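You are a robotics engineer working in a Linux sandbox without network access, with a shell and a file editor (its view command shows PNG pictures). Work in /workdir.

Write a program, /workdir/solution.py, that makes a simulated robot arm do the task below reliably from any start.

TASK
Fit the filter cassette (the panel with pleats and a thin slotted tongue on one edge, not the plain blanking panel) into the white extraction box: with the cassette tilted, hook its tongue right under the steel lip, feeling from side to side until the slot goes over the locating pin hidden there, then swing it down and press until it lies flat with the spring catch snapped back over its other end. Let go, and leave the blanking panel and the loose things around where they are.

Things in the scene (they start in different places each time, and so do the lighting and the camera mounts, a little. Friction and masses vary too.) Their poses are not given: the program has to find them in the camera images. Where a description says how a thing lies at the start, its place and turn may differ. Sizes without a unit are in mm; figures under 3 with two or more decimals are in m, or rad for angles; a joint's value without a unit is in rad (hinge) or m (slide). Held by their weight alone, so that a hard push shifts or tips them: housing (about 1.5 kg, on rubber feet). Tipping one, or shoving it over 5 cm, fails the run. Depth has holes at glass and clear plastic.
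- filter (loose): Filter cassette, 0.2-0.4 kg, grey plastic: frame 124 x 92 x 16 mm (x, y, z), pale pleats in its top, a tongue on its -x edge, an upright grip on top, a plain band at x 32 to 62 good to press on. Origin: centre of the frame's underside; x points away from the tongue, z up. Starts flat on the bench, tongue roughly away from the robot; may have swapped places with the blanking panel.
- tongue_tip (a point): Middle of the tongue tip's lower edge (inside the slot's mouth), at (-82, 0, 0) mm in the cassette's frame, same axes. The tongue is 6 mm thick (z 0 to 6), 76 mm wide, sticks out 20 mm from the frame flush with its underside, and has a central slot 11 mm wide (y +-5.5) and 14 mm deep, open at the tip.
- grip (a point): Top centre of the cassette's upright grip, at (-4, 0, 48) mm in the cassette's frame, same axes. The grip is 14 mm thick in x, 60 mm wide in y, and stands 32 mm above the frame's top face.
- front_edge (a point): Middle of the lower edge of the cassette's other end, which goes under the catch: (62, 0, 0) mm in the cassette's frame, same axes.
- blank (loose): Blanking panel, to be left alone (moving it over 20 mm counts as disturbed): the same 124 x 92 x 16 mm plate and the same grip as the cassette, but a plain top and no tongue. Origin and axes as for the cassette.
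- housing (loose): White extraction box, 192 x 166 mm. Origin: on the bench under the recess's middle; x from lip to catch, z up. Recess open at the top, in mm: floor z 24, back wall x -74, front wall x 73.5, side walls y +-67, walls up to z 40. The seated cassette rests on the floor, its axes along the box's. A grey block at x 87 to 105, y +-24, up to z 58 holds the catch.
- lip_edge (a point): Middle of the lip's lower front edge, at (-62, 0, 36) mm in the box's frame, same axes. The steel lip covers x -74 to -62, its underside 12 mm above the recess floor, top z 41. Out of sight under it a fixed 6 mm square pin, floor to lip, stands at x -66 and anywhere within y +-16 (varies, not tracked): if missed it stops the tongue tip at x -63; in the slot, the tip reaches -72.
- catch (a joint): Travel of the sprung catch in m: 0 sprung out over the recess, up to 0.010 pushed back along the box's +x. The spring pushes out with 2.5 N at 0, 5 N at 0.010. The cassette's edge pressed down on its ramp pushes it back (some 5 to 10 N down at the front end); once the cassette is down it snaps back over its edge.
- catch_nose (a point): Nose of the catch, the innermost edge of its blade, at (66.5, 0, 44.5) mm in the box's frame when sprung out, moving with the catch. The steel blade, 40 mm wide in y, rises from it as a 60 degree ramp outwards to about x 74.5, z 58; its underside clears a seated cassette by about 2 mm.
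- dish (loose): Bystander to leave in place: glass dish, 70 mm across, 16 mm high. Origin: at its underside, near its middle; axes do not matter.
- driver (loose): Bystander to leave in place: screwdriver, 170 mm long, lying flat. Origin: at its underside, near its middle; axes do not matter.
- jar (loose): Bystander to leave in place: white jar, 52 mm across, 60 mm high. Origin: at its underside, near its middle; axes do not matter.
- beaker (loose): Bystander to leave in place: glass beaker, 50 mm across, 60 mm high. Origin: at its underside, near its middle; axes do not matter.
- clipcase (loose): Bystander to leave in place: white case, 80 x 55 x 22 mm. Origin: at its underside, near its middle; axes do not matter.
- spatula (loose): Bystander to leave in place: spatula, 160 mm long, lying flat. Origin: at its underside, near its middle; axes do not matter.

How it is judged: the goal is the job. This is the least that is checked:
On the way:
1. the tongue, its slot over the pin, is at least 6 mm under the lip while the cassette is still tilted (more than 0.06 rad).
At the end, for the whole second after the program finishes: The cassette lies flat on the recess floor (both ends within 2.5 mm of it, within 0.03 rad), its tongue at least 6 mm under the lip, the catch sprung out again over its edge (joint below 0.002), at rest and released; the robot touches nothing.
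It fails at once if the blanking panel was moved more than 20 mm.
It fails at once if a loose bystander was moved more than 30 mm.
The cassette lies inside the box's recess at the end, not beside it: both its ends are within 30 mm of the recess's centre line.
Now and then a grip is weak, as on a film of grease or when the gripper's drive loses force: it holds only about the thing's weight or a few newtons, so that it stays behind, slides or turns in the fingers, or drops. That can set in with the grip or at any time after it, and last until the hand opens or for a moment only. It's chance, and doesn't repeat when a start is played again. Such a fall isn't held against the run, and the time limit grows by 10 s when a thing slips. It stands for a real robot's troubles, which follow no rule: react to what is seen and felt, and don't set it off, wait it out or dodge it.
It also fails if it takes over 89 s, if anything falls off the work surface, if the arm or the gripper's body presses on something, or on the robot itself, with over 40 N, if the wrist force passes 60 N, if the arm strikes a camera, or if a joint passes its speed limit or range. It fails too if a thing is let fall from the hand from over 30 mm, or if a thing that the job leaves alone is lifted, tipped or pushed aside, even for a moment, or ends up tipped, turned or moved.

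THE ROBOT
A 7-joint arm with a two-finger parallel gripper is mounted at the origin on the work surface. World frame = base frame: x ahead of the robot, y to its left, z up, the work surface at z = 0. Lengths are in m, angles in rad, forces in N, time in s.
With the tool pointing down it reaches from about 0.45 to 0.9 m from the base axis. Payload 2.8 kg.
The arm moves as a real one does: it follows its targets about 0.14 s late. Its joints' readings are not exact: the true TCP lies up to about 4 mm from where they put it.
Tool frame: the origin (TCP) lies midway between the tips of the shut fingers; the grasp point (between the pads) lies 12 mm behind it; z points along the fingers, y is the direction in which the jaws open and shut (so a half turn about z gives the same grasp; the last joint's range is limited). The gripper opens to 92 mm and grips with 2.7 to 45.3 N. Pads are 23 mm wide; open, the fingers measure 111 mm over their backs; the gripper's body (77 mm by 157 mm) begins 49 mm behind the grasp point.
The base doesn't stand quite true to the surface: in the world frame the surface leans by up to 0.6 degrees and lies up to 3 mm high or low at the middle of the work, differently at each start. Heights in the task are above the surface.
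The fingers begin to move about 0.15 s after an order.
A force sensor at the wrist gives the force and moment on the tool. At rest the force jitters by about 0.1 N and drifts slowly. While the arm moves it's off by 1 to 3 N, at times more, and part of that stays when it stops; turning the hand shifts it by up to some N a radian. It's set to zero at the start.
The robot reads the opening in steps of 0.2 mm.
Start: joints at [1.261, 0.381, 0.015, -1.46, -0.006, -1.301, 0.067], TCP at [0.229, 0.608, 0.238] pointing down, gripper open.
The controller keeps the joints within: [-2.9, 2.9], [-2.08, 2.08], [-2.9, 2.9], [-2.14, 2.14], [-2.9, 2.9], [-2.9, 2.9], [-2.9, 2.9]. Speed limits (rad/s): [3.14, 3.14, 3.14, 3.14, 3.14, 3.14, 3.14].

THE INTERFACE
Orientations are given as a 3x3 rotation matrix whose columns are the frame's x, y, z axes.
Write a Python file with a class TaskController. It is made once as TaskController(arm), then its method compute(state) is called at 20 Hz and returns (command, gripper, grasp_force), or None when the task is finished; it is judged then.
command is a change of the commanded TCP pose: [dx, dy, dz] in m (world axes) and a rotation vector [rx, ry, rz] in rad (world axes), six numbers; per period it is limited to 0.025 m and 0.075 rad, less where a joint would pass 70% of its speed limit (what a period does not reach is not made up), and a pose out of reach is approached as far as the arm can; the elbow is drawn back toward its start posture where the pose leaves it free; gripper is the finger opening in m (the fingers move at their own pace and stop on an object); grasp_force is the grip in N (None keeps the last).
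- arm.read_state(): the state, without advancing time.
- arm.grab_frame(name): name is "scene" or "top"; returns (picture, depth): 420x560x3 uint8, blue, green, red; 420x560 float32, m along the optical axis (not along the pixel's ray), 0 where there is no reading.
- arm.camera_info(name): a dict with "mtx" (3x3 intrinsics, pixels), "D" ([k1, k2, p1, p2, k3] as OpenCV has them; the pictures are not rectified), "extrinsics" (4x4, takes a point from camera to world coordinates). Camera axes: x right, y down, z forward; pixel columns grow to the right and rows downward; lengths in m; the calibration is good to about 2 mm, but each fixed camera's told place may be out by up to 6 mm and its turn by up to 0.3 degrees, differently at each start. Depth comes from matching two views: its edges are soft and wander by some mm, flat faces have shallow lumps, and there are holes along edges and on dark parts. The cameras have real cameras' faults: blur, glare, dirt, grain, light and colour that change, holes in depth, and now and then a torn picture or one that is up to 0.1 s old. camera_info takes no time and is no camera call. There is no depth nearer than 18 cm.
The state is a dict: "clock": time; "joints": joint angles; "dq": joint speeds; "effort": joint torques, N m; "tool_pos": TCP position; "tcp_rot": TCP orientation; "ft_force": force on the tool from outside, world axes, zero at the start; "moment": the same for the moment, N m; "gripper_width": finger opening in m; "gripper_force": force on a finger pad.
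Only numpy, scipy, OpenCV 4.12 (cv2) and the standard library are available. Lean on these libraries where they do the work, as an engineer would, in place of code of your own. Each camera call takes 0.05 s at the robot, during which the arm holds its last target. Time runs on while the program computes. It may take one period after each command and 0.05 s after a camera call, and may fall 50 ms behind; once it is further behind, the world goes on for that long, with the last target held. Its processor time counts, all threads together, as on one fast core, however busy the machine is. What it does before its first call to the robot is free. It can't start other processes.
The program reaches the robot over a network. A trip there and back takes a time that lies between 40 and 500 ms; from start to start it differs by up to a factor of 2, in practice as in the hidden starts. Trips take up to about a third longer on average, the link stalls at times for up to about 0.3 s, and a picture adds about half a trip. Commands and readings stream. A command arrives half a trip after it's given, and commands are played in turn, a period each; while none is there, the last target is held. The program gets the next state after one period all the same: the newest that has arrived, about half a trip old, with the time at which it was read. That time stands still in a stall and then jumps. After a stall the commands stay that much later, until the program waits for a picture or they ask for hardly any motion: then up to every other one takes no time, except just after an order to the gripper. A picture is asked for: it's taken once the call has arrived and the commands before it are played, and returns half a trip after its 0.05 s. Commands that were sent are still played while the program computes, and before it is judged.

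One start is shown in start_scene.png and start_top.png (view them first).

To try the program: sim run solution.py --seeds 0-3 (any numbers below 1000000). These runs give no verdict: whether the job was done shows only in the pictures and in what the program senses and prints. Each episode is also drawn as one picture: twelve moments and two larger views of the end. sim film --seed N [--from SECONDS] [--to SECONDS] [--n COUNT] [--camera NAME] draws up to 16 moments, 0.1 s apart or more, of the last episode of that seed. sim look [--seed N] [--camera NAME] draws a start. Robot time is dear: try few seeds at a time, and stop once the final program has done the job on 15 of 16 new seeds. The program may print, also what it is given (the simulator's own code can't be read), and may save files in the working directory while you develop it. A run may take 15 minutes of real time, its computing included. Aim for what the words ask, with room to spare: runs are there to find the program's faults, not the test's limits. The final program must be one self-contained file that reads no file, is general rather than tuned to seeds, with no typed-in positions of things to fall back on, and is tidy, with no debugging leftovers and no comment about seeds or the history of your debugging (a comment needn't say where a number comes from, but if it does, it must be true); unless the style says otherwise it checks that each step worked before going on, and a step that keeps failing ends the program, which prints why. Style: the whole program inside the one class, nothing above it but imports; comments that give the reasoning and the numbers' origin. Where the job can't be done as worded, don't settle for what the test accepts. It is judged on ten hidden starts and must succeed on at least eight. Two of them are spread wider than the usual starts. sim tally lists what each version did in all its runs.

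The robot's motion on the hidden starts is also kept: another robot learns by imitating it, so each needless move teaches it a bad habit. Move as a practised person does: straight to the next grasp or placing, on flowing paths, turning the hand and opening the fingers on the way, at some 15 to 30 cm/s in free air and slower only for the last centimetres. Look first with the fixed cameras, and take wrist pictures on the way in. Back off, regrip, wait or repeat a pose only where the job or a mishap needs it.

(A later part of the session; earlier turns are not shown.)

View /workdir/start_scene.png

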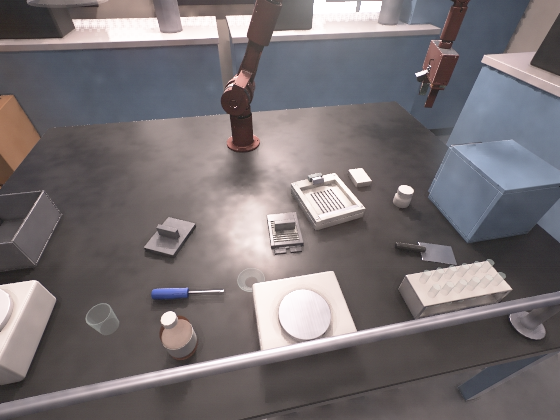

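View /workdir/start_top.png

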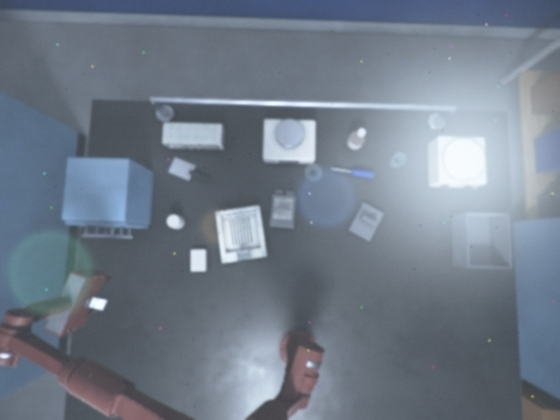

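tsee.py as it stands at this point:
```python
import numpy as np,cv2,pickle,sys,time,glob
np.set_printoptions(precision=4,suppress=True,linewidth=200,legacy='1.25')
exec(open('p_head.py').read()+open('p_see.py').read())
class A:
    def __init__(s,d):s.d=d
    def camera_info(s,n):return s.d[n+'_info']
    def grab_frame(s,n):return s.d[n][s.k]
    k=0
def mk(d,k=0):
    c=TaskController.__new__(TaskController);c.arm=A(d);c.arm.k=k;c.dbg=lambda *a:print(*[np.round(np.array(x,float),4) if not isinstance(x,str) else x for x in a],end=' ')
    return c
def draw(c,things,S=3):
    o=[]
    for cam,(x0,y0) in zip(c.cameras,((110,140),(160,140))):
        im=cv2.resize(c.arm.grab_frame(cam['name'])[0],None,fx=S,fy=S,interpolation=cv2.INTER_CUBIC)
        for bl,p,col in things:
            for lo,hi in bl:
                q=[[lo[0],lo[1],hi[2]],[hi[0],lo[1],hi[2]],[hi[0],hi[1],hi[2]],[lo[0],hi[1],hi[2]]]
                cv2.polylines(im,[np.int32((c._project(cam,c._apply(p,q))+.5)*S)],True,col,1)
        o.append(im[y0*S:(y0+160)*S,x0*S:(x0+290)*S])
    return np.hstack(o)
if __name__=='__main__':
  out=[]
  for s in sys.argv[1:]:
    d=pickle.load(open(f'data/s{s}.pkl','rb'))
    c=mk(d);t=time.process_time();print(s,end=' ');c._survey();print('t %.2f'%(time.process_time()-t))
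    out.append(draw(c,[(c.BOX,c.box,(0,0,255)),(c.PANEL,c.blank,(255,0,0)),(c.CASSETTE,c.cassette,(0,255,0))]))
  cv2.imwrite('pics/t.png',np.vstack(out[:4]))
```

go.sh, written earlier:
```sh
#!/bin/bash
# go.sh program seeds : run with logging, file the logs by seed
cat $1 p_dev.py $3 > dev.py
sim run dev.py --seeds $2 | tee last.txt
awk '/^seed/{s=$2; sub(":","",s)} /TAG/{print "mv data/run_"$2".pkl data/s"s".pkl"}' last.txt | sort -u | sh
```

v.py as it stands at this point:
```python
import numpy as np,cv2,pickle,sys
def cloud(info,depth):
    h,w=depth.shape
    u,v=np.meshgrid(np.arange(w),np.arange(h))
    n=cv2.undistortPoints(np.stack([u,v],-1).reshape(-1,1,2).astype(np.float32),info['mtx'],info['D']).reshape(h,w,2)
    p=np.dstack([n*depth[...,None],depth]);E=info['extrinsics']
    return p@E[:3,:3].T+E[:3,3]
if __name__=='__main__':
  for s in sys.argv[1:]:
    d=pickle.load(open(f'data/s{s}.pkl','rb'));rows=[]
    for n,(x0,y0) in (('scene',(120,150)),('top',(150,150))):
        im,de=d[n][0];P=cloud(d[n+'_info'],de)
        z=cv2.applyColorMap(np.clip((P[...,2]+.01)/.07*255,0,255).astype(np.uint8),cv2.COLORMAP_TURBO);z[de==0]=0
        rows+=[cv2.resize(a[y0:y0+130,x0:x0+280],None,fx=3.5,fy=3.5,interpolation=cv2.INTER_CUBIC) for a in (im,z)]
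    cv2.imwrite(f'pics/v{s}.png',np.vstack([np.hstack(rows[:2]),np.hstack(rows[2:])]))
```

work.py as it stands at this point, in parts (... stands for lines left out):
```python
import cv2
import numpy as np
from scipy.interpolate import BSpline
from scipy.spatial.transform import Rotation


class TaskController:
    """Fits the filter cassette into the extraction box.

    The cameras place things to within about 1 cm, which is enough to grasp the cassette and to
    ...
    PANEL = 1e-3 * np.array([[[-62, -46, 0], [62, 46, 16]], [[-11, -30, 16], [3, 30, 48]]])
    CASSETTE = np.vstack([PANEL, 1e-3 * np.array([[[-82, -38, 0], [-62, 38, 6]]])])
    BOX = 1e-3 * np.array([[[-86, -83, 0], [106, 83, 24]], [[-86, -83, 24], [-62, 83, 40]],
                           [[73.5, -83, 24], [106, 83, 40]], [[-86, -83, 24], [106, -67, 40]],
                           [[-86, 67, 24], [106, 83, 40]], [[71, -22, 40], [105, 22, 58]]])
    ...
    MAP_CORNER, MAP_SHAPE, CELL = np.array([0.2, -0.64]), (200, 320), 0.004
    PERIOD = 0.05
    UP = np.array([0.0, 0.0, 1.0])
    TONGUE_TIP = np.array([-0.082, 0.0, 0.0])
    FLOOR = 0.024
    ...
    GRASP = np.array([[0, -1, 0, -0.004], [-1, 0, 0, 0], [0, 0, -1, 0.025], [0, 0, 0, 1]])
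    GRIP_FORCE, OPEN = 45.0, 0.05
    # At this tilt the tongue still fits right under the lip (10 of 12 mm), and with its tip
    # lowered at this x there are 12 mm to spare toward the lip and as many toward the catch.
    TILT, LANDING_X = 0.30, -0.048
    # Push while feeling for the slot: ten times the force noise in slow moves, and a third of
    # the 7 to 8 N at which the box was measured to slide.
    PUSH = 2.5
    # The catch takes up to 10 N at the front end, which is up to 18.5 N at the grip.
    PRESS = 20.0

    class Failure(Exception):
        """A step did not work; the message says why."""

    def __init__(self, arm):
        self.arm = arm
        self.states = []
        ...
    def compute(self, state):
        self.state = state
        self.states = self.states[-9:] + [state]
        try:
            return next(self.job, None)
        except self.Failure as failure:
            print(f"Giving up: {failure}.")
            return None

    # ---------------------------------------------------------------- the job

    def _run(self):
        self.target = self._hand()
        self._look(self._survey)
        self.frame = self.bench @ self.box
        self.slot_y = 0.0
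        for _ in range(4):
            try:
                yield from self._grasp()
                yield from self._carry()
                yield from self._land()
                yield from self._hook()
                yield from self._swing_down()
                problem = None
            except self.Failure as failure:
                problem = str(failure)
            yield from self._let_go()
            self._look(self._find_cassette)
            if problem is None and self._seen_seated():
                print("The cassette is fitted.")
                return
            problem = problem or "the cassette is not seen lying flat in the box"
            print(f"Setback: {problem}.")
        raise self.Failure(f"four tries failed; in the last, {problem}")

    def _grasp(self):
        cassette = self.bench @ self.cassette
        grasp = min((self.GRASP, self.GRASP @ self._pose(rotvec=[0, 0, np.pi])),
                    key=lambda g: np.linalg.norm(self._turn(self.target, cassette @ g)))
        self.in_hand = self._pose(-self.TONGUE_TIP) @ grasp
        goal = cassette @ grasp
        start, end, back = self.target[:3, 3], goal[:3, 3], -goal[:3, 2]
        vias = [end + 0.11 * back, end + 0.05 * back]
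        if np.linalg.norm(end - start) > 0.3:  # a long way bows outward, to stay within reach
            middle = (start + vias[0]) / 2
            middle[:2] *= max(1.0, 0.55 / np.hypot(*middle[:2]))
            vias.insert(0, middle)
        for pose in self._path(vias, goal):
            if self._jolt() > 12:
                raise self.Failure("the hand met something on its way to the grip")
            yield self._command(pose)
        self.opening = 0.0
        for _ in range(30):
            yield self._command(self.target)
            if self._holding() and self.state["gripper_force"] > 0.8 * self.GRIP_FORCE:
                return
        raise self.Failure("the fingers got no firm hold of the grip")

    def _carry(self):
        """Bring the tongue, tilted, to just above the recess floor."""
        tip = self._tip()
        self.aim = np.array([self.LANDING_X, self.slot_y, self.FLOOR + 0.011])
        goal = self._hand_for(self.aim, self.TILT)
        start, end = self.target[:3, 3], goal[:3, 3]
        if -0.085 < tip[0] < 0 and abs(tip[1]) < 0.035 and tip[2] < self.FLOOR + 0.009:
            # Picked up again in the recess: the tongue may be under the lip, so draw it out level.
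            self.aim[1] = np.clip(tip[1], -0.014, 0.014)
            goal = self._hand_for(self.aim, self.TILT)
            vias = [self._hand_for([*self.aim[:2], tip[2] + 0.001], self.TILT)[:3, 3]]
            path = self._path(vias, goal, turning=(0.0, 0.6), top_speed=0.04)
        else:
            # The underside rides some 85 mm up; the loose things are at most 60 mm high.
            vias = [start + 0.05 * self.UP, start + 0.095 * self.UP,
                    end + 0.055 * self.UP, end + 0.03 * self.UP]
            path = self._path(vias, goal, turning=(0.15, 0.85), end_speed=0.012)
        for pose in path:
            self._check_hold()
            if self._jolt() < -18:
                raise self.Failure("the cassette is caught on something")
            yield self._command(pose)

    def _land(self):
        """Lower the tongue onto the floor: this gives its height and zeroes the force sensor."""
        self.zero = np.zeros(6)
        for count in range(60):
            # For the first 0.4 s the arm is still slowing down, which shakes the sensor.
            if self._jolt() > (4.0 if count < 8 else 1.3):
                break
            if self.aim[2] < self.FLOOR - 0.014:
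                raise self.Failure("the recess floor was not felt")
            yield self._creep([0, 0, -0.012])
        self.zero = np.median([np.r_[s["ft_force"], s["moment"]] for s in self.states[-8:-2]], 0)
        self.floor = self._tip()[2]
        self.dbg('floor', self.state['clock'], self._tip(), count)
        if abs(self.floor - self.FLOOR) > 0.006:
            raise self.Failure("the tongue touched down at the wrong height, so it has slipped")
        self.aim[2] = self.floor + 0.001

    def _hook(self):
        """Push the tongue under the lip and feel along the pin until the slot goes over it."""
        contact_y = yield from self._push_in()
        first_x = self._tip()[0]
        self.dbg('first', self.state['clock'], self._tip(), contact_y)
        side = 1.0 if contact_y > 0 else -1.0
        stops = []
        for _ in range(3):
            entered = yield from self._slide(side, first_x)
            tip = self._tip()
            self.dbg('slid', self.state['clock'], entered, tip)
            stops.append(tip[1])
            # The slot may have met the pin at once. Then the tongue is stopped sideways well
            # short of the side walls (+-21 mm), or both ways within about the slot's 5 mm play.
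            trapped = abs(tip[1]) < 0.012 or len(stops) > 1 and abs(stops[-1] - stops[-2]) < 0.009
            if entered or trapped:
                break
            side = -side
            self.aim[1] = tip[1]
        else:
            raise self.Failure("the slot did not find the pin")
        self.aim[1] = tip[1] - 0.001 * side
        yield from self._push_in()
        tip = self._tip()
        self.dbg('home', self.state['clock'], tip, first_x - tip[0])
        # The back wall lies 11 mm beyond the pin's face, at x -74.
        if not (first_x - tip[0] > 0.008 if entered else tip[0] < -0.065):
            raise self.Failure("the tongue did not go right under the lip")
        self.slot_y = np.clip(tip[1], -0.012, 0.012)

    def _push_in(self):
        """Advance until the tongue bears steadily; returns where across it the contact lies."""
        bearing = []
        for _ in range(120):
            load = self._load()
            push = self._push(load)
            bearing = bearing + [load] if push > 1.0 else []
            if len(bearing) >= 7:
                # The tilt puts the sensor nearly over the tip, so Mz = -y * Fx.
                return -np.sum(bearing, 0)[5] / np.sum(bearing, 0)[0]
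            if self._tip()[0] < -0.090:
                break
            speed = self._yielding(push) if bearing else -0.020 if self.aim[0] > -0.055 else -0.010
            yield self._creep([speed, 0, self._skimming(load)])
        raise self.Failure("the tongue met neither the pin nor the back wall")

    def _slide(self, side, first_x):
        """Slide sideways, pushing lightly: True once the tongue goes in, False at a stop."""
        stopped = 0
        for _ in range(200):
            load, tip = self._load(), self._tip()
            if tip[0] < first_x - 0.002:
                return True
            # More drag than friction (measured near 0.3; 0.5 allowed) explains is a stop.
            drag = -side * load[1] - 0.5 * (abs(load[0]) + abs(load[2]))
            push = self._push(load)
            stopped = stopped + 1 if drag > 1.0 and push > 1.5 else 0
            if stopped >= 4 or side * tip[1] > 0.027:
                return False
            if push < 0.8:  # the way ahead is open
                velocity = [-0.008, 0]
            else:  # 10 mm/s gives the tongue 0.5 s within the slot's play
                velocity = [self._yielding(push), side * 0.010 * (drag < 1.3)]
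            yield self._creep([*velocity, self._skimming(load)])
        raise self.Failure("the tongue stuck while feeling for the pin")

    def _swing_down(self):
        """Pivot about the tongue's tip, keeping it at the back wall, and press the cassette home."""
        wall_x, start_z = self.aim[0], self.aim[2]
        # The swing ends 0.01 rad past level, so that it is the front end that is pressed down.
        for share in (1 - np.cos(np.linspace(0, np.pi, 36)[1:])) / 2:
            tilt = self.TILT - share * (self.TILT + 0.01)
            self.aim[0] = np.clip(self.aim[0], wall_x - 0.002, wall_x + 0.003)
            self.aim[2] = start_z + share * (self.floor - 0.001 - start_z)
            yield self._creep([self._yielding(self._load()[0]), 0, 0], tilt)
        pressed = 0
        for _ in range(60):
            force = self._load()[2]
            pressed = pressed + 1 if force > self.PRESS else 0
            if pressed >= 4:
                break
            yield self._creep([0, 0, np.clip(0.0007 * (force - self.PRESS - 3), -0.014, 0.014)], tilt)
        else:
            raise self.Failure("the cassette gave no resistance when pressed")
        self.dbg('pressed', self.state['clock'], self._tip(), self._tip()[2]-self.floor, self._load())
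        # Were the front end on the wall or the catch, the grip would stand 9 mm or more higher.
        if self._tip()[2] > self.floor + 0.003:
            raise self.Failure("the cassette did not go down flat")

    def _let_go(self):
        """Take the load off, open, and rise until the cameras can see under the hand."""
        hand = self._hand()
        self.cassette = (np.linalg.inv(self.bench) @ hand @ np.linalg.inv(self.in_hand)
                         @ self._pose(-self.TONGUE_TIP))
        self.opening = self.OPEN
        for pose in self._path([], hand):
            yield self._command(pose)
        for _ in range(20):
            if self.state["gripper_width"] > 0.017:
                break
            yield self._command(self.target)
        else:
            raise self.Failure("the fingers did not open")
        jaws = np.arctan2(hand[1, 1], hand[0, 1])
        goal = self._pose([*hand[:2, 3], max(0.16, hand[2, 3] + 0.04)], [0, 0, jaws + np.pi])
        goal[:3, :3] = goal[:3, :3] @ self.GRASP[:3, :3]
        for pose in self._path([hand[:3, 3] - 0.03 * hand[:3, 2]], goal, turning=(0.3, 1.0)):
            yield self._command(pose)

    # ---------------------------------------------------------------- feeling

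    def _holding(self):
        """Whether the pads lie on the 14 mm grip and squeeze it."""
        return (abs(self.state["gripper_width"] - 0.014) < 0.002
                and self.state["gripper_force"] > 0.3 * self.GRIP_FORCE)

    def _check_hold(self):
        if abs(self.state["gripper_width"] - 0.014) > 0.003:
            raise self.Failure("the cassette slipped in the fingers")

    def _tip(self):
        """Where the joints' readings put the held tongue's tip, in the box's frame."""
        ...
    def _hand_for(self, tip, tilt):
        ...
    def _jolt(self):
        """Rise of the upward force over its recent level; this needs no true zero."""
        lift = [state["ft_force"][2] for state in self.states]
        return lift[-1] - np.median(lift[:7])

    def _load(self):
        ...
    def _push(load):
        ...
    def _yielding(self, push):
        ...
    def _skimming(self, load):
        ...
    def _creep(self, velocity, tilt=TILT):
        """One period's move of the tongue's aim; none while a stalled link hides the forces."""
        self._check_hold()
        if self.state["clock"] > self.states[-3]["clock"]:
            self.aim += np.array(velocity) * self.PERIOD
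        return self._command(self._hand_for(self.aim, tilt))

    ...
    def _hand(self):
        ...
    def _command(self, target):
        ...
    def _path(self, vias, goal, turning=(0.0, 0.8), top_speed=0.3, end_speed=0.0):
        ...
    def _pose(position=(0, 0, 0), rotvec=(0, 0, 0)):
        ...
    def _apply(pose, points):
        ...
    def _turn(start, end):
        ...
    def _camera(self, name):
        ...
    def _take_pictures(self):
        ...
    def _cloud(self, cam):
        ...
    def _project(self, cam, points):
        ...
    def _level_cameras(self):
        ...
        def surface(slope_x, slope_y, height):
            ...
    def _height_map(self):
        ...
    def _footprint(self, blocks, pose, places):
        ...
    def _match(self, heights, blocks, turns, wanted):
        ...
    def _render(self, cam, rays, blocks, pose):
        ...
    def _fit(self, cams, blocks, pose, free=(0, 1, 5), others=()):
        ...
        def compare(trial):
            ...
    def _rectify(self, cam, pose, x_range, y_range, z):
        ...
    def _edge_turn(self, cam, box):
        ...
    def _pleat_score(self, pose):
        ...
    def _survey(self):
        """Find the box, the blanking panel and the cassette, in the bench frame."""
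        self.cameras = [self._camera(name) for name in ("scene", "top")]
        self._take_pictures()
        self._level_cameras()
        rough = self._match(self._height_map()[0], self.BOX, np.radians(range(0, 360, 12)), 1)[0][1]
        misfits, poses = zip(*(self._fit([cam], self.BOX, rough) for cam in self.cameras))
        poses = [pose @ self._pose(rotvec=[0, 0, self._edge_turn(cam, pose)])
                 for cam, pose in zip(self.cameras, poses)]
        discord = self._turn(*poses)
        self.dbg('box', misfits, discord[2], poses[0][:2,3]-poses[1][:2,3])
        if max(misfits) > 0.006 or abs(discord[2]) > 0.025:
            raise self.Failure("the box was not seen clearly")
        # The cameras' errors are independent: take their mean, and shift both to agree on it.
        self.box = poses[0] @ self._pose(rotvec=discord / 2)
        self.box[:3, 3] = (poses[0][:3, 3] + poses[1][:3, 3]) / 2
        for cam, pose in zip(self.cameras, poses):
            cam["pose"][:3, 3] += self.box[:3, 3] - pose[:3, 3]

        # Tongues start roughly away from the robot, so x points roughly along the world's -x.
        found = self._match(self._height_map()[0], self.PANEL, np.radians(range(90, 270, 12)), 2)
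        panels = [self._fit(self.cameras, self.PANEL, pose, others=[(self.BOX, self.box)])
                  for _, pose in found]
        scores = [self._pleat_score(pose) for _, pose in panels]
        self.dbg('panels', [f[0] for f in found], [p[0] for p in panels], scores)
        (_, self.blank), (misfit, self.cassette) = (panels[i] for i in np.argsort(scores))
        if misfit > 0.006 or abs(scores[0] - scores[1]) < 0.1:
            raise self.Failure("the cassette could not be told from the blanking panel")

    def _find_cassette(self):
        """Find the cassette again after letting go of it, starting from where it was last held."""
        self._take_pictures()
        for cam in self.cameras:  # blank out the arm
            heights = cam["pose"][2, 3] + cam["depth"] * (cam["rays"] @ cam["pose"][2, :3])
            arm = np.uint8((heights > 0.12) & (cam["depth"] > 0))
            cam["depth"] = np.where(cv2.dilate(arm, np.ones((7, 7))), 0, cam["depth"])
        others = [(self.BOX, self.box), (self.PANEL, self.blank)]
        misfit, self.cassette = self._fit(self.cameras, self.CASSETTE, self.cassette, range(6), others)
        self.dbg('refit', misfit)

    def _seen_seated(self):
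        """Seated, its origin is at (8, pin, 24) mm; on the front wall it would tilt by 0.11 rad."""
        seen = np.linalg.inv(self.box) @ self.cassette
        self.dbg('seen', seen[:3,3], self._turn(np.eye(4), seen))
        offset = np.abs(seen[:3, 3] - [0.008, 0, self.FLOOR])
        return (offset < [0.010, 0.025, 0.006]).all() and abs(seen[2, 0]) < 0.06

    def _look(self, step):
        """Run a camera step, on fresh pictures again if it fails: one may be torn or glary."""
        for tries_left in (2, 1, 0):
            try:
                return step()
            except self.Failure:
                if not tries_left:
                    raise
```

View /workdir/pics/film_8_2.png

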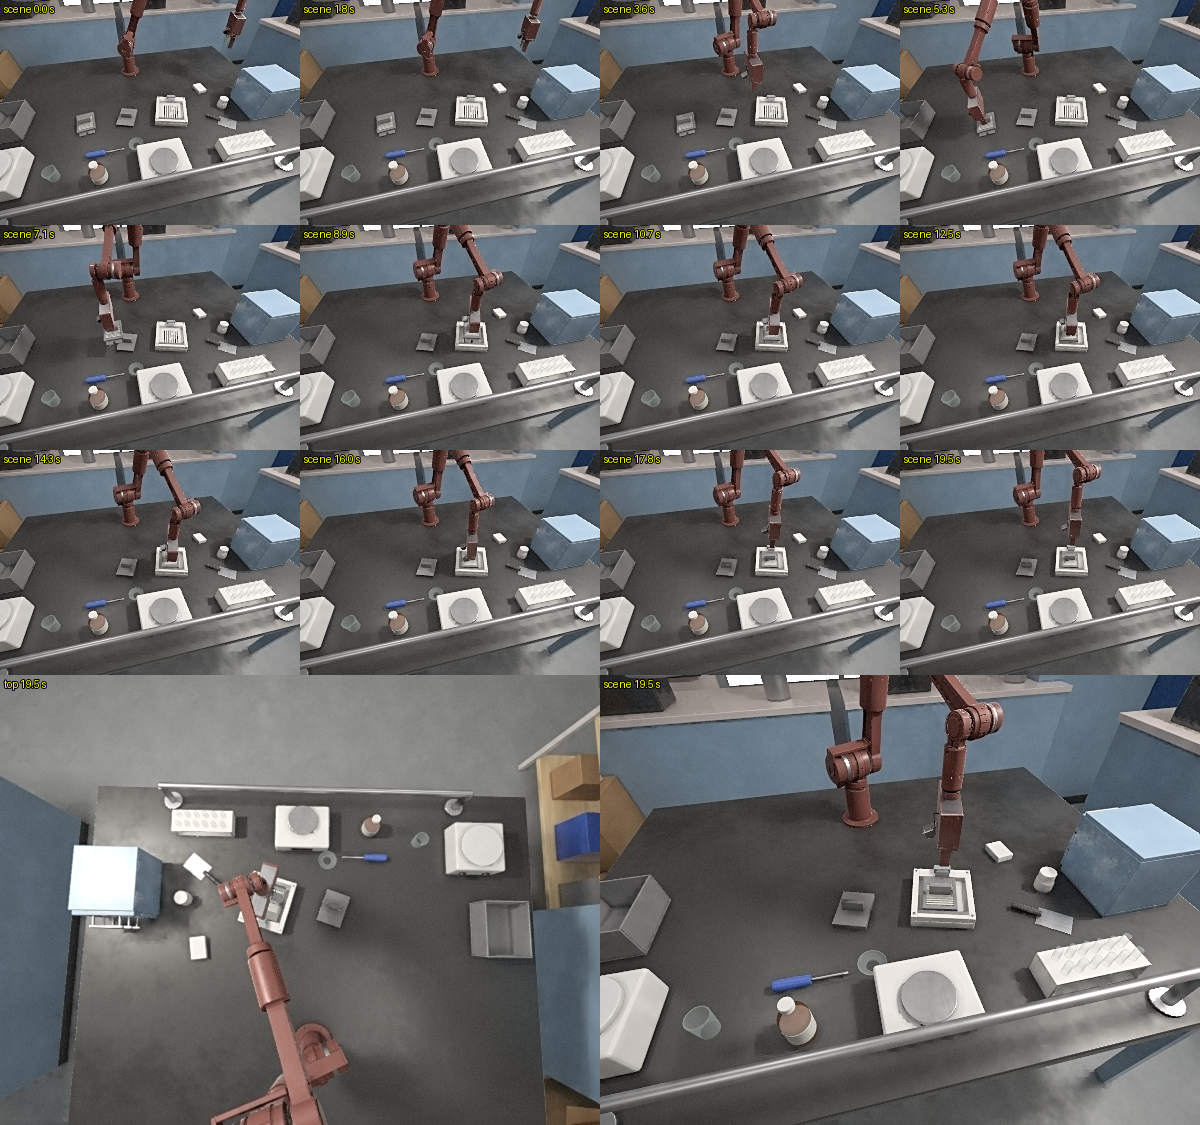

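```bash
cd /workdir; cat > chk.py <<'E'
import numpy as np,cv2,pickle,sys
import tsee
exec(open('work.py').read()); tsee.TaskController=TaskController
out=[]
for s in sys.argv[1:]:
    d=pickle.load(open(f'data/s{s}.pkl','rb'));c=tsee.mk(d);c.dbg=lambda *a:0;c._survey()
    m,p=c._fit(c.cameras,c.CASSETTE,c.cassette,range(6),[(c.BOX,c.box),(c.PANEL,c.blank)])
    print(s,'on bench',p[2,3].round(4),c._turn(np.eye(4),np.linalg.inv(c.cassette)@p))
    u,v=c._project(c.cameras[0],c._apply(c.box,[[.02,0,.04]]))[0].astype(int)
    im=np.vstack([cv2.resize(d['scene'][k][0][v-32:v+30,u-40:u+40],None,fx=6,fy=6,interpolation=cv2.INTER_CUBIC) for k in(0,-1)])
    cv2.putText(im,s,(5,25),0,.8,(0,0,255),2);out.append(im)
while len(out)%4: out.append(out[0]*0)
cv2.imwrite('pics/c.png',np.vstack([np.hstack(out[i:i+4]) for i in range(0,len(out),4)]))
E
python3 chk.py 1 2 3
```

View /workdir/pics/c.png

```text
1 on bench -0.0011 [0.0078 0.0008 0.0006]
2 on bench -0.001 [ 0.0048 -0.0076  0.0098]
3 on bench -0.0005 [-0.0152 -0.0026 -0.0002]
```

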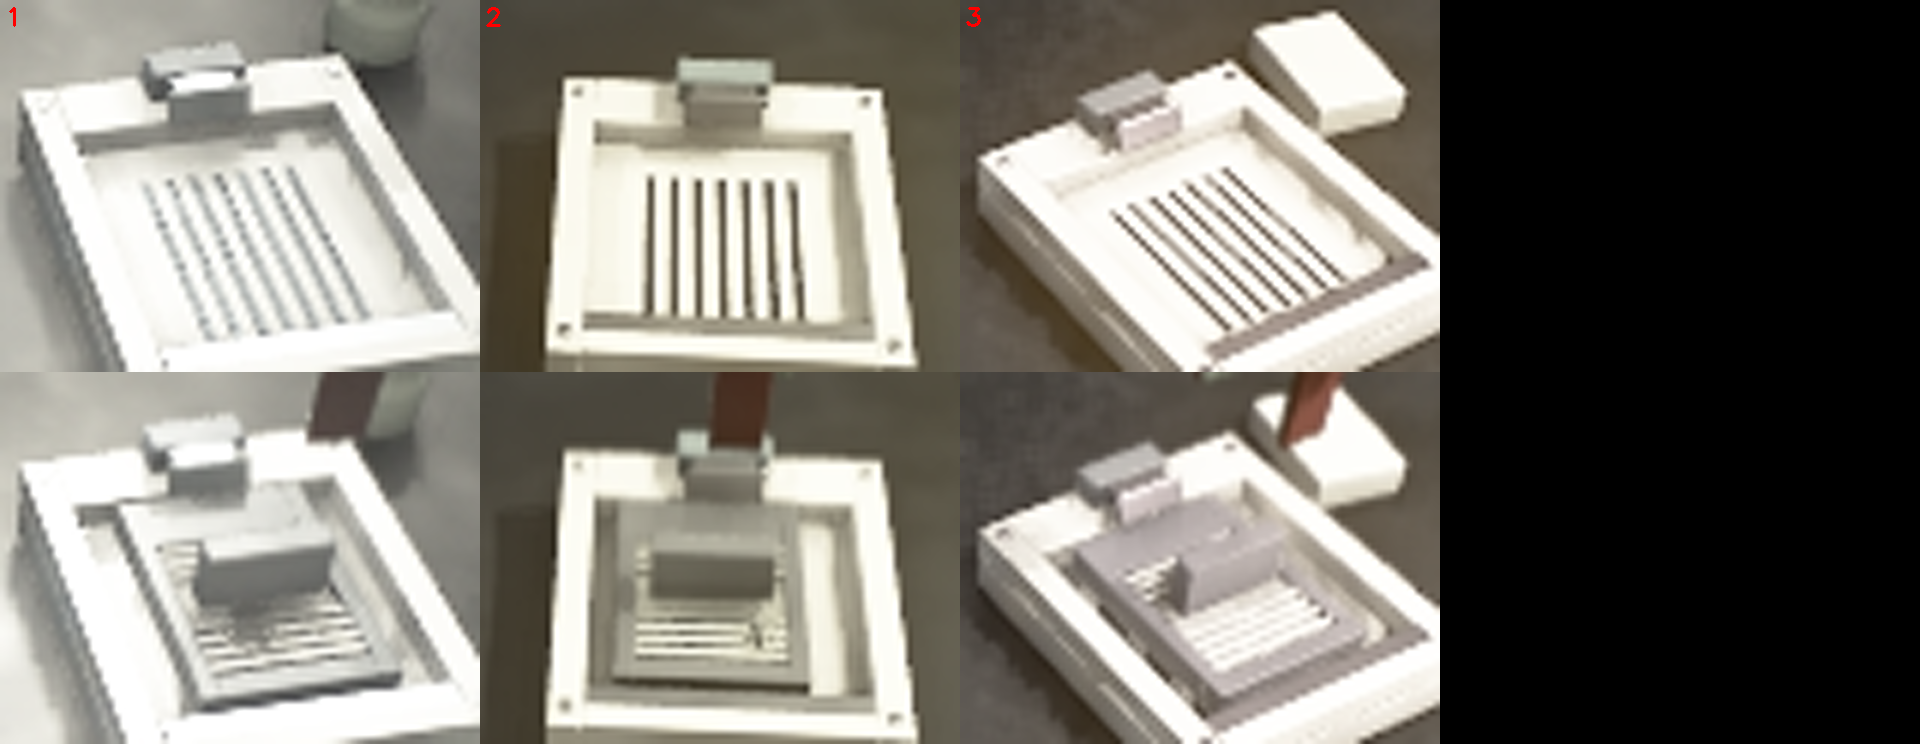

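```bash
cd /workdir; python3 - <<'E'
import re
s=open('work.py').read()
def method(name,new):
    global s
    m=re.search(r'(    @staticmethod\n)?    def %s\(.*?\n\n(?=    (def |@|# ---))'%name,s,re.S); assert m,name
    s=s[:m.start()]+new.strip('\n')+('\n\n' if new else '')+s[m.end():]
def sub(a,b):
    global s
    assert s.count(a)==1,a
    s=s.replace(a,b)
sub('''    # The catch takes up to 10 N at the front end, which is up to 18.5 N at the grip.
    PRESS = 20.0
''','''    # The swing ends just past level, so that the press bears on the front end, where the catch
    # takes up to 10 N.
    END_TILT, PRESS = -0.008, 16.0
    # Height of the force sensor over the tilted tongue's tip, measured as moment over force.
    LEVER = 0.205
''')
sub("self.states[-9:]","self.states[-11:]")
method('_run','''
    def _run(self):
        self.target = self._hand()
        self._look(self._survey)
        for _ in range(4):
            self.frame = self.bench @ self.box
            try:
                yield from self._grasp()
                if not self._seen_seated():  # if it slipped into place, only the press is owed
                    yield from self._carry()
                    yield from self._land()
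                    yield from self._hook()
                    yield from self._swing_down()
                yield from self._press()
                problem = None
            except self.Failure as failure:
                problem = str(failure)
            yield from self._let_go()
            self._look(self._find_cassette)
            if problem is None and self._seen_seated():
                print("The cassette is fitted.")
                return
            problem = problem or "the cassette is not seen lying flat in the box"
            print(f"Setback: {problem}.")
            self._track_box()
        raise self.Failure(f"four tries failed; in the last, {problem}")
''')
sub('''        self.opening = 0.0
        for _ in range(30):
            yield self._command(self.target)
            if self._holding() and self.state["gripper_force"] > 0.8 * self.GRIP_FORCE:
                return
        raise self.Failure("the fingers got no firm hold of the grip")
''','''        self.opening = 0.0
        for _ in range(30):
            yield self._command(self.target)
            if self._holding() and self.state["gripper_force"] > 0.5 * self.GRIP_FORCE:
                break
        else:
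            raise self.Failure("the fingers got no firm hold of the grip")
        self._tare()
        self.aim = self._tip()
        self.floor = self.aim[2]
''')
sub("[self.LANDING_X, self.slot_y,","[self.LANDING_X, 0.0,")
sub('''            self._check_hold()
            if self._jolt() < -18:''','''            if self.state["gripper_width"] < 0.009:
                raise self.Failure("the cassette slipped out of the fingers")
            if abs(self._load()[2]) > 22:''')
method('_land','''
    def _land(self):
        """Lower the tongue onto the floor: this gives its height and zeroes the force sensor."""
        while True:
            # While the arm is still slowing down, the force shakes by 2 to 3 N.
            brisk = self.states[0]["tool_pos"][2] - self.state["tool_pos"][2] > 0.025
            if self._jolt() > (5.0 if brisk else 1.8):
                break
            if self.aim[2] < self.FLOOR - 0.016:
                raise self.Failure("the recess floor was not felt")
            yield self._creep([0, 0, -0.012])
        self._tare()
        self.floor = self._tip()[2]
        self.dbg('floor', self.state['clock'], self._tip(), brisk)
        if abs(self.floor - self.FLOOR) > 0.008:
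            raise self.Failure("the tongue touched down at the wrong height, so it has slipped")
        self.aim[2] = self.floor + 0.0005
''')
method('_hook','''
    def _hook(self):
        """Push the tongue under the lip and feel along the pin until the slot goes over it."""
        self.touches = []
        yield from self._push_in()
        first = self._tip()
        self.dbg('first', self.state['clock'], first, self._pin_y())
        side = 1.0 if self._pin_y() > first[1] else -1.0
        for _ in range(4):
            start = self._tip()
            outcome = yield from self._slide(side, first[0])
            tip = self._tip()
            self.dbg('slid', self.state['clock'], outcome, tip, self._pin_y())
            self.aim[1] = tip[1]
            # The slot may have met the pin at once. Then the tongue is deep and is stopped
            # sideways within the slot's 5 mm of play, short of the side walls (+-21 mm).
            trapped = (outcome == "stopped" and tip[0] < -0.064
                       and abs(tip[1] - start[1]) < 0.008 and side * tip[1] < 0.013)
            if outcome == "entered" or trapped:
                break
            side = -side
        else:
            raise self.Failure("the slot did not find the pin")
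        yield from self._push_in()
        self.dbg('home', self.state['clock'], self._tip(), first[0] - self._tip()[0])
        # The back wall lies 11 mm beyond the pin's face.
        if not trapped and first[0] - self._tip()[0] < 0.008:
            raise self.Failure("the tongue did not go right under the lip")
''')
method('_push_in','''
    def _push_in(self):
        """Advance along the floor until the tongue bears steadily on something."""
        bearing = 0
        for _ in range(120):
            tip, force, push = self._feel()
            bearing = bearing + 1 if push > 0.8 else 0
            if bearing >= 6 and push > 0.7 * self.PUSH:
                return
            if tip[0] < -0.090:
                break
            if bearing == 1:  # the aim is some 3 mm ahead, which would build up to a shove
                self.aim[0] = max(self.aim[0], tip[0] - 0.0015)
            speed = self._yielding(push) if bearing else -0.012
            yield self._creep([speed, 0.002 * force[1], self._skimming(force)])
        raise self.Failure("the tongue met neither the pin nor the back wall")
''')
method('_slide','''
    def _slide(self, side, first_x):
        """Slide sideways, pushing lightly, until "entered", "stopped" or gone the "wrong way"."""
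        start_y = self._tip()[1]
        stopped = 0
        for _ in range(160):
            tip, force, push = self._feel()
            if tip[0] < first_x - 0.002 and push < 0.8:
                return "entered"
            if min(side * (tip[1] - start_y), side * (tip[1] - self._pin_y())) > 0.009:
                return "wrong way"
            # More drag than friction explains (measured near 0.3; 0.5 allowed) is a stop.
            drag = -side * force[1] - 0.5 * (abs(force[0]) + abs(force[2]))
            stopped = stopped + 1 if drag > 0.8 and push > 0.8 else 0
            if stopped >= 3 or side * tip[1] > 0.027:
                return "stopped"
            if push < 0.8:  # the way ahead may be open: stop sliding and try it
                self.aim[1] += 0.3 * (tip[1] + 0.002 * side - self.aim[1])
                velocity = [-0.008, 0]
            else:  # 10 mm/s gives the tongue 0.5 s within the slot's play
                velocity = [self._yielding(push), 0.010 * side]
            yield self._creep([*velocity, self._skimming(force)])
        raise self.Failure("the tongue stuck while feeling for the pin")
''')
method('_swing_down','''
    def _swing_down(self):
        """Pivot about the tongue's tip, keeping it on the floor and at the back wall."""
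        wall_x, start_z = self._tip()[0], self.aim[2]
        for share in (1 - np.cos(np.linspace(0, np.pi, 30)[1:])) / 2:
            load = self._load()
            if load[2] > 28:
                raise self.Failure("the cassette jammed while swinging down")
            self.aim[0] = np.clip(self.aim[0], wall_x - 0.004, wall_x + 0.0005)
            self.aim[2] = start_z + share ** 2 * (self.floor - 0.002 - start_z)
            yield self._creep([self._yielding(load[0]), 0.002 * load[1], 0],
                              self.TILT + share * (self.END_TILT - self.TILT))

    def _press(self):
        """Press the cassette home, harder than the catch can resist, and check its height."""
        pressed = 0
        for _ in range(70):
            load = self._load()
            pressed = pressed + 1 if load[2] > self.PRESS else 0
            if pressed >= 4:
                break
            speed = np.clip(0.001 * (load[2] - self.PRESS - 4), -0.014, 0.014)
            yield self._creep([0, 0.002 * load[1], speed], self.END_TILT)
        else:
            raise self.Failure("the cassette gave no resistance when pressed")
        self.dbg('pressed', self.state['clock'], self._tip(), self._tip()[2]-self.floor, self._load())
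        # Were the front end on the wall or the catch, the grip would stand 9 mm or more higher.
        if self._tip()[2] > self.floor + 0.004:
            raise self.Failure("the cassette did not go down flat")
''')
sub('''        for pose in self._path([], hand):
            yield self._command(pose)
        for _ in range(20):
            if self.state["gripper_width"] > 0.017:''','''        if self.state["gripper_width"] > 0.009:  # fingers that have shut on air carry no load
            for pose in self._path([], hand):
                yield self._command(pose)
        for _ in range(30):
            if self.state["gripper_width"] > 0.017:''')
method('_holding','''
    def _holding(self):
        """Whether the pads lie flat on the 14 mm grip, neither prised apart nor shut on air."""
        return abs(self.state["gripper_width"] - 0.014) < 0.002
''')
method('_check_hold','''
    def _tare(self):
        """Zero the sensor on the readings from just before a contact."""
        self.zero = np.median([np.r_[s["ft_force"], s["moment"]] for s in self.states[:-3]], 0)
''')
sub("np.median(lift[:7])","np.median(lift[:9])")
method('_push','''
    def _feel(self):
        """The tip's place, the force on it, and the push on its end face; notes each firm touch."""
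        tip, load = self._tip(), self._load()
        # Through the long lever the moments give the level forces with much less noise.
        force = np.array([-load[4] / self.LEVER, load[3] / self.LEVER, load[2]])
        push = force[0] - min(0.35 * (abs(force[1]) + abs(force[2])), 2.5)  # less rubbing
        if push > 1.0:
            self.touches.append((force[0], tip[1] * force[0] - load[5]))
        return tip, force, push

    def _pin_y(self):
        """Where the touches put the pin. The sensor is nearly over the tip, so Mz = -y * Fx."""
        forces, moments = np.array(self.touches).T
        return forces @ moments / (forces @ forces)
''')
method('_skimming','''
    def _skimming(self, force):
        """Upward speed that keeps the tip 1 mm over the floor, giving way to floor and lip."""
        self.aim[2] = np.clip(self.aim[2], self.floor - 0.002, self.floor + 0.004)
        return 0.7 * (self.floor + 0.001 - self._tip()[2]) + 0.0004 * force[2]
''')
sub('''        self._check_hold()
        if self.state["clock"]''','''        if not self._holding():
            raise self.Failure("the cassette slipped in the fingers")
        if self.state["clock"]''')
method('_find_cassette','''
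    def _find_cassette(self):
        """Find the cassette again after letting go: where it was held, or else where it fell."""
        self._take_pictures()
        for cam in self.cameras:  # blank out the arm
            heights = cam["pose"][2, 3] + cam["depth"] * (cam["rays"] @ cam["pose"][2, :3])
            arm = np.uint8((heights > 0.12) & (cam["depth"] > 0))
            cam["depth"] = np.where(cv2.dilate(arm, np.ones((7, 7))), 0, cam["depth"])
        others = [(self.BOX, self.box), (self.PANEL, self.blank)]
        fits = []
        for guess in self._guesses():
            misfit, pose = self._fit(self.cameras, self.CASSETTE, guess, range(6), others)
            self.dbg('refit', misfit, pose[:3,3], self._pleat_score(pose))
            fits.append((misfit, pose))
            if misfit < 0.0036:  # no more than the depth noise
                break
        misfit, pose = min(fits, key=lambda fit: fit[0])
        if misfit > 0.006 or pose[2, 2] < 0.75:
            raise self.Failure("the cassette is not seen lying with its grip up")
        self.cassette = pose

    def _guesses(self):
        """Rough poses for the cassette, from the largest patch that stands higher than at first."""
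        heights = self._height_map()[0]
        risen = cv2.morphologyEx(np.uint8(heights - self.background > 0.008), cv2.MORPH_OPEN,
                                 np.ones((3, 3)))
        joined = cv2.morphologyEx(risen, cv2.MORPH_CLOSE, np.ones((5, 5)))
        count, labels, stats, _ = cv2.connectedComponentsWithStats(joined)
        if count < 2:
            return [self.cassette]
        cells = np.argwhere((labels == 1 + stats[1:, cv2.CC_STAT_AREA].argmax()) & (risen > 0))
        places, tops = self.MAP_CORNER + self.CELL * cells, heights[tuple(cells.T)]
        centre = places.mean(0)
        terms = np.c_[places - centre, np.ones(len(places))]
        plane = least_squares(lambda p: terms @ p - tops, [0, 0, tops.mean()], loss="soft_l1",
                              f_scale=0.001).x  # the frame's top face, not the grip
        lying = self._pose([*centre, plane[2]], [plane[1], -plane[0], 0]) @ self._pose([0, 0, -0.016])
        # The patch's sides give the turn up to a quarter turn; a fall does not spin it half round.
        held = np.arctan2(self.cassette[1, 0], self.cassette[0, 0])
        edge = np.radians(cv2.minAreaRect(np.float32(places))[2])
        spins = sorted(((edge + quarter - held + np.pi / 2) % np.pi - np.pi / 2
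                        for quarter in (0, np.pi / 2)), key=abs)
        guesses = [lying @ self._pose(rotvec=[0, 0, held + spin]) for spin in spins]
        stayed = np.linalg.norm(lying[:3, 3] - self.cassette[:3, 3]) < 0.02
        return [self.cassette, *guesses] if stayed else [*guesses, self.cassette]

    def _track_box(self):
        """After a mishap the box may have been nudged; the scene camera sees it past the arm."""
        cam = self.cameras[0]
        misfit, box = self._fit([cam], self.BOX, self.box, others=[(self.CASSETTE, self.cassette)])
        box = box @ self._pose(rotvec=[0, 0, self._edge_turn(cam, box)])
        self.dbg('track', misfit, box[:3,3]-self.box[:3,3], self._turn(self.box, box))
        if misfit < 0.006:
            self.box = box
''')
sub("from scipy.spatial","from scipy.optimize import least_squares\nfrom scipy.spatial")
sub('''        found = self._match(self._height_map()[0], self.PANEL,''','''        heights, known = self._height_map()
        found = self._match(heights, self.PANEL,''')
sub('''told from the blanking panel")
''','''told from the blanking panel")

        # The scene without the cassette, against which a dropped cassette stands out.
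        places = self.MAP_CORNER + self.CELL * np.moveaxis(np.indices(self.MAP_SHAPE), 0, -1)
        under = cv2.dilate(self._footprint(self.CASSETTE, self.cassette, places), np.ones((5, 5)))
        self.background = np.where(under > 0, 0.0, np.where(known, heights, np.inf))
''')
# cameras are set up once, before any time is spent
sub('''        self.cameras = [self._camera(name) for name in ("scene", "top")]
''','''        self.cameras = [self._camera(name) for name in ("scene", "top")]
''')
open('work.py','w').write(s)
E
cat > pk.py <<'E'
import numpy as np,pickle,sys,itertools
for s in sys.argv[1:]:
    L=pickle.load(open(f'data/s{s}.pkl','rb'))['log'];o=[]
    for ph,g in itertools.groupby(L,lambda l:l['ph']):
        g=list(g);F=np.array([l['st']['ft_force']-l['zero'][:3] for l in g])
        o.append('%s@%.1f h%.0f v%.0f g%.0f'%(ph.split('_')[-1],g[0]['st']['clock'],np.hypot(F[:,0],F[:,1]).max(),abs(F[:,2]).max(),min(l['st']['gripper_force'] for l in g)))
    print(s,' | '.join(o))
E
./go.sh work.py 3-8; python3 pk.py 3 4 5 6 7 8
```

```text
seed 3: ran (16.12 s, 0.61 s of it while the program computed)
  peaks (forces smoothed over 0.04 s; joint_speed as a share of its limit): {'wrist_N': 22.75, 'joint_speed': 0.39}
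  printed:
    box [0.0031 0.0031] -0.0015 [-0.0005  0.0036]
    panels [0.0032 0.0035] [0.0033 0.003 ] [ 0.8681 -0.0582]
    seen [0.0713 0.2429 0.    ] [0.     0.     0.2726]
    floor 7.2417 [-0.0479  0.0008  0.0272] 0.0
    first 8.9417 [-0.0613  0.0009  0.0293] 0.0034
    slid 9.625 entered [-0.0662  0.0054  0.0301] 0.0021
    home 11.0833 [-0.0718  0.0063  0.0278] 0.0105
    pressed 13.1 [-0.0721  0.0059  0.0283] 0.0011 [ 8.7145 -0.6699 22.0068  0.1093 -2.4806 -0.0625]
    refit 0.0026 [0.4917 0.2629 0.0222] 0.3063
    seen [0.0085 0.0053 0.0222] [ 0.0108 -0.003   0.033 ]
    The cassette is fitted.
    TAG 670840
seed 4: ran (18.16 s, 0.36 s of it while the program computed)
  peaks (forces smoothed over 0.04 s; joint_speed as a share of its limit): {'wrist_N': 18.81, 'joint_speed': 0.2}
  printed:
    box [0.0031 0.0031] -0.0084 [0.0007 0.0027]
    panels [0.003  0.0039] [0.0029 0.0034] [-0.2777  0.6545]
    seen [-0.0828  0.4985  0.    ] [ 0.      0.     -0.2957]
    floor 9.4583 [-0.0516  0.0004  0.0236] 0.0
    first 11.1083 [-0.0634  0.0011  0.0258] 0.0053
    slid 11.85 entered [-0.0692  0.0039  0.0245] 0.0043
    home 13.2 [-0.0753  0.0038  0.0243] 0.0119
    pressed 15.2083 [-0.0801  0.0033  0.0245] 0.0009 [ 6.4796  1.1885 18.6002  0.4137 -2.2827 -0.0185]
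    refit 0.0029 [0.5626 0.1575 0.0236] 1.2234
    seen [0.0046 0.0025 0.0236] [-0.0058 -0.0208 -0.0031]
    The cassette is fitted.
    TAG 663562
seed 5: ran (18.69 s, 0.32 s of it while the program computed)
  peaks (forces smoothed over 0.04 s; joint_speed as a share of its limit): {'wrist_N': 23.99, 'joint_speed': 0.23}
  printed:
    box [0.0033 0.003 ] -0.0074 [-0.     -0.0041]
    panels [0.0031 0.0037] [0.0032 0.0037] [-0.0814  0.5558]
    seen [0.0775 0.6804 0.    ] [ 0.      0.     -0.6698]
    floor 9.975 [-0.0513  0.001   0.0241] 0.0
    first 12.0417 [-0.0689  0.0016  0.0255] 0.0181
    slid 13.3917 stopped [-0.0688  0.0069  0.0249] 0.0237
    home 13.6333 [-0.0693  0.0074  0.0255] 0.0005
    pressed 15.6417 [-0.0727  0.0068  0.0246] 0.0005 [13.2526  2.4494 19.4383  0.5394 -3.0794 -0.0459]
    refit 0.0027 [0.5256 0.3208 0.0234] 0.4307
    seen [0.0065 0.0088 0.0234] [-0.0128 -0.0309  0.0232]
    The cassette is fitted.
    TAG 661075
seed 6: ran (18.17 s, 0.47 s of it while the program computed)
  peaks (forces smoothed over 0.04 s; joint_speed as a share of its limit): {'wrist_N': 25.0, 'joint_speed': 0.29}
  printed:
    box [0.004 0.003] 0.0007 [ 0.0058 -0.0007]
    panels [0.0032 0.0034] [0.003  0.0037] [-0.4713  0.0183]
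    seen [-0.1223  0.3478  0.    ] [0.     0.     0.3236]
    floor 8.2917 [-0.0516  0.0013  0.0258] 0.0
    first 9.5417 [-0.0583  0.003   0.0293] 0.0138
    slid 11.2917 entered [-0.0638  0.0155  0.0285] 0.0126
    home 12.8917 [-0.0701  0.0171  0.0263] 0.0118
    pressed 15.0 [-0.0748  0.0163  0.0268] 0.001 [ 7.5172  3.8516 26.2947  0.8644 -2.6077 -0.0065]
    refit 0.0034 [0.4464 0.2317 0.0237] 0.2024
    seen [0.0072 0.0129 0.0237] [-0.0126 -0.0349  0.0197]
    The cassette is fitted.
    TAG 685123
seed 7: ran (19.43 s, 0.65 s of it while the program computed)
  peaks (forces smoothed over 0.04 s; joint_speed as a share of its limit): {'wrist_N': 23.1, 'joint_speed': 0.49}
  printed:
    box [0.0036 0.003 ] 0.0086 [0.0003 0.0053]
    panels [0.0029 0.0034] [0.003  0.0032] [0.0861 1.311 ]
    seen [-0.1126  0.4164  0.    ] [ 0.      0.     -0.1823]
    floor 8.3917 [-0.0493  0.0002  0.0263] 0.0
    first 10.9 [-0.0721  0.0009  0.0275] 0.0199
    slid 12.0833 entered [-0.0751  0.0057  0.0285] 0.0188
    home 12.85 [-0.0758  0.0072  0.0265] 0.0037
    refit 0.0036 [0.4263 0.265  0.0243] 1.0169
    refit 0.0086 [0.4228 0.2749 0.0212] -0.3207
    refit 0.0038 [0.4259 0.2657 0.0244] 1.0073
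    Setback: the tongue did not go right under the lip.
    track 0.0035 [ 0.0036 -0.0051  0.    ] [ 0.      0.     -0.0194]
    seen [ 0.0098 -0.001   0.0243] [-0.011  -0.0142 -0.0481]
    pressed 16.4917 [-0.0736  0.0004  0.0272] 0.0016 [ 6.397   0.668  22.0725 -0.209  -1.978  -0.1296]
    refit 0.0033 [0.4258 0.265  0.0238] 1.2161
    seen [ 0.0103 -0.001   0.0238] [-0.0047 -0.0078 -0.0319]
    The cassette is fitted.
    TAG 615804
seed 8: ran (16.42 s, 0.39 s of it while the program computed)
  peaks (forces smoothed over 0.04 s; joint_speed as a share of its limit): {'wrist_N': 24.4, 'joint_speed': 0.34}
  printed:
    box [0.0036 0.0029] -0.003 [0.0043 0.0004]
    panels [0.0028 0.0031] [0.0028 0.0033] [-0.0359  0.2944]
    seen [-0.0322  0.376   0.    ] [0.     0.     0.0754]
    floor 7.8083 [-0.0508  0.0017  0.0276] 0.0
    first 9.0583 [-0.0578  0.0028  0.0317] -0.0151
    slid 10.2167 entered [-0.064  -0.0057  0.0317] -0.0119
    home 11.6083 [-0.068  -0.0032  0.0289] 0.0102
    pressed 13.5583 [-0.0695 -0.0035  0.0279] 0.0003 [13.3267  1.9599 21.4342  0.3254 -2.9627 -0.1366]
    refit 0.0035 [0.4067 0.3617 0.0231] 0.5522
    seen [ 0.0076 -0.0069  0.0231] [-0.0086 -0.0257  0.0323]
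    The cassette is fitted.
    TAG 700728
seed 3 drawn, picture: /workdir/pics/film_14_3.png
seed 4 drawn, picture: /workdir/pics/film_14_4.png
seed 5 drawn, picture: /workdir/pics/film_14_5.png
seed 6 drawn, picture: /workdir/pics/film_14_6.png
seed 7 drawn, picture: /workdir/pics/film_14_7.png
seed 8 drawn, picture: /workdir/pics/film_14_8.png
6 run
3 grasp@0.0 h4 v3 g0 | carry@4.3 h5 v6 g45 | land@6.1 h1 v4 g45 | in@7.2 h3 v9 g45 | slide@8.9 h5 v1 g45 | in@9.6 h3 v2 g45 | down@11.1 h6 v5 g45 | press@12.5 h8 v21 g45 | go@13.1 h10 v24 g0 | @14.3 h1 v3 g0
4 grasp@0.0 h4 v3 g0 | carry@5.5 h3 v5 g45 | land@8.1 h3 v3 g45 | in@9.5 h4 v12 g45 | slide@11.1 h6 v1 g45 | in@11.8 h3 v2 g45 | down@13.2 h7 v5 g45 | press@14.7 h6 v18 g45 | go@15.2 h7 v20 g0 | @16.4 h1 v2 g0
5 grasp@0.0 h4 v4 g0 | carry@5.5 h5 v5 g45 | land@8.7 h3 v2 g45 | in@10.0 h3 v10 g45 | slide@12.0 h7 v2 g45 | in@13.4 h7 v2 g45 | down@13.6 h9 v5 g45 | press@15.1 h13 v18 g45 | go@15.6 h15 v23 g0 | @16.9 h1 v3 g0
6 grasp@0.0 h5 v3 g0 | carry@4.8 h3 v11 g45 | land@7.0 h2 v5 g45 | in@8.3 h3 v14 g45 | slide@9.5 h7 v1 g45 | in@11.3 h3 v1 g45 | down@12.9 h7 v4 g45 | press@14.3 h7 v25 g45 | go@15.0 h9 v27 g0 | @16.4 h0 v3 g0
7 grasp@0.0 h5 v3 g0 | carry@4.8 h3 v7 g45 | land@7.1 h1 v4 g45 | in@8.4 h4 v11 g45 | slide@10.9 h6 v2 g45 | in@12.1 h4 v1 g45 | go@12.8 h6 v3 g0 | grasp@14.1 h2 v6 g0 | press@15.9 h6 v21 g44 | go@16.5 h7 v23 g0 | @17.7 h0 v1 g0
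8 grasp@0.0 h6 v2 g0 | carry@4.4 h4 v11 g45 | land@6.6 h3 v3 g45 | in@7.8 h3 v12 g45 | slide@9.1 h6 v2 g45 | in@10.2 h3 v0 g45 | down@11.6 h8 v7 g45 | press@13.1 h13 v20 g45 | go@13.6 h14 v23 g0 | @14.8 h0 v2 g0
```

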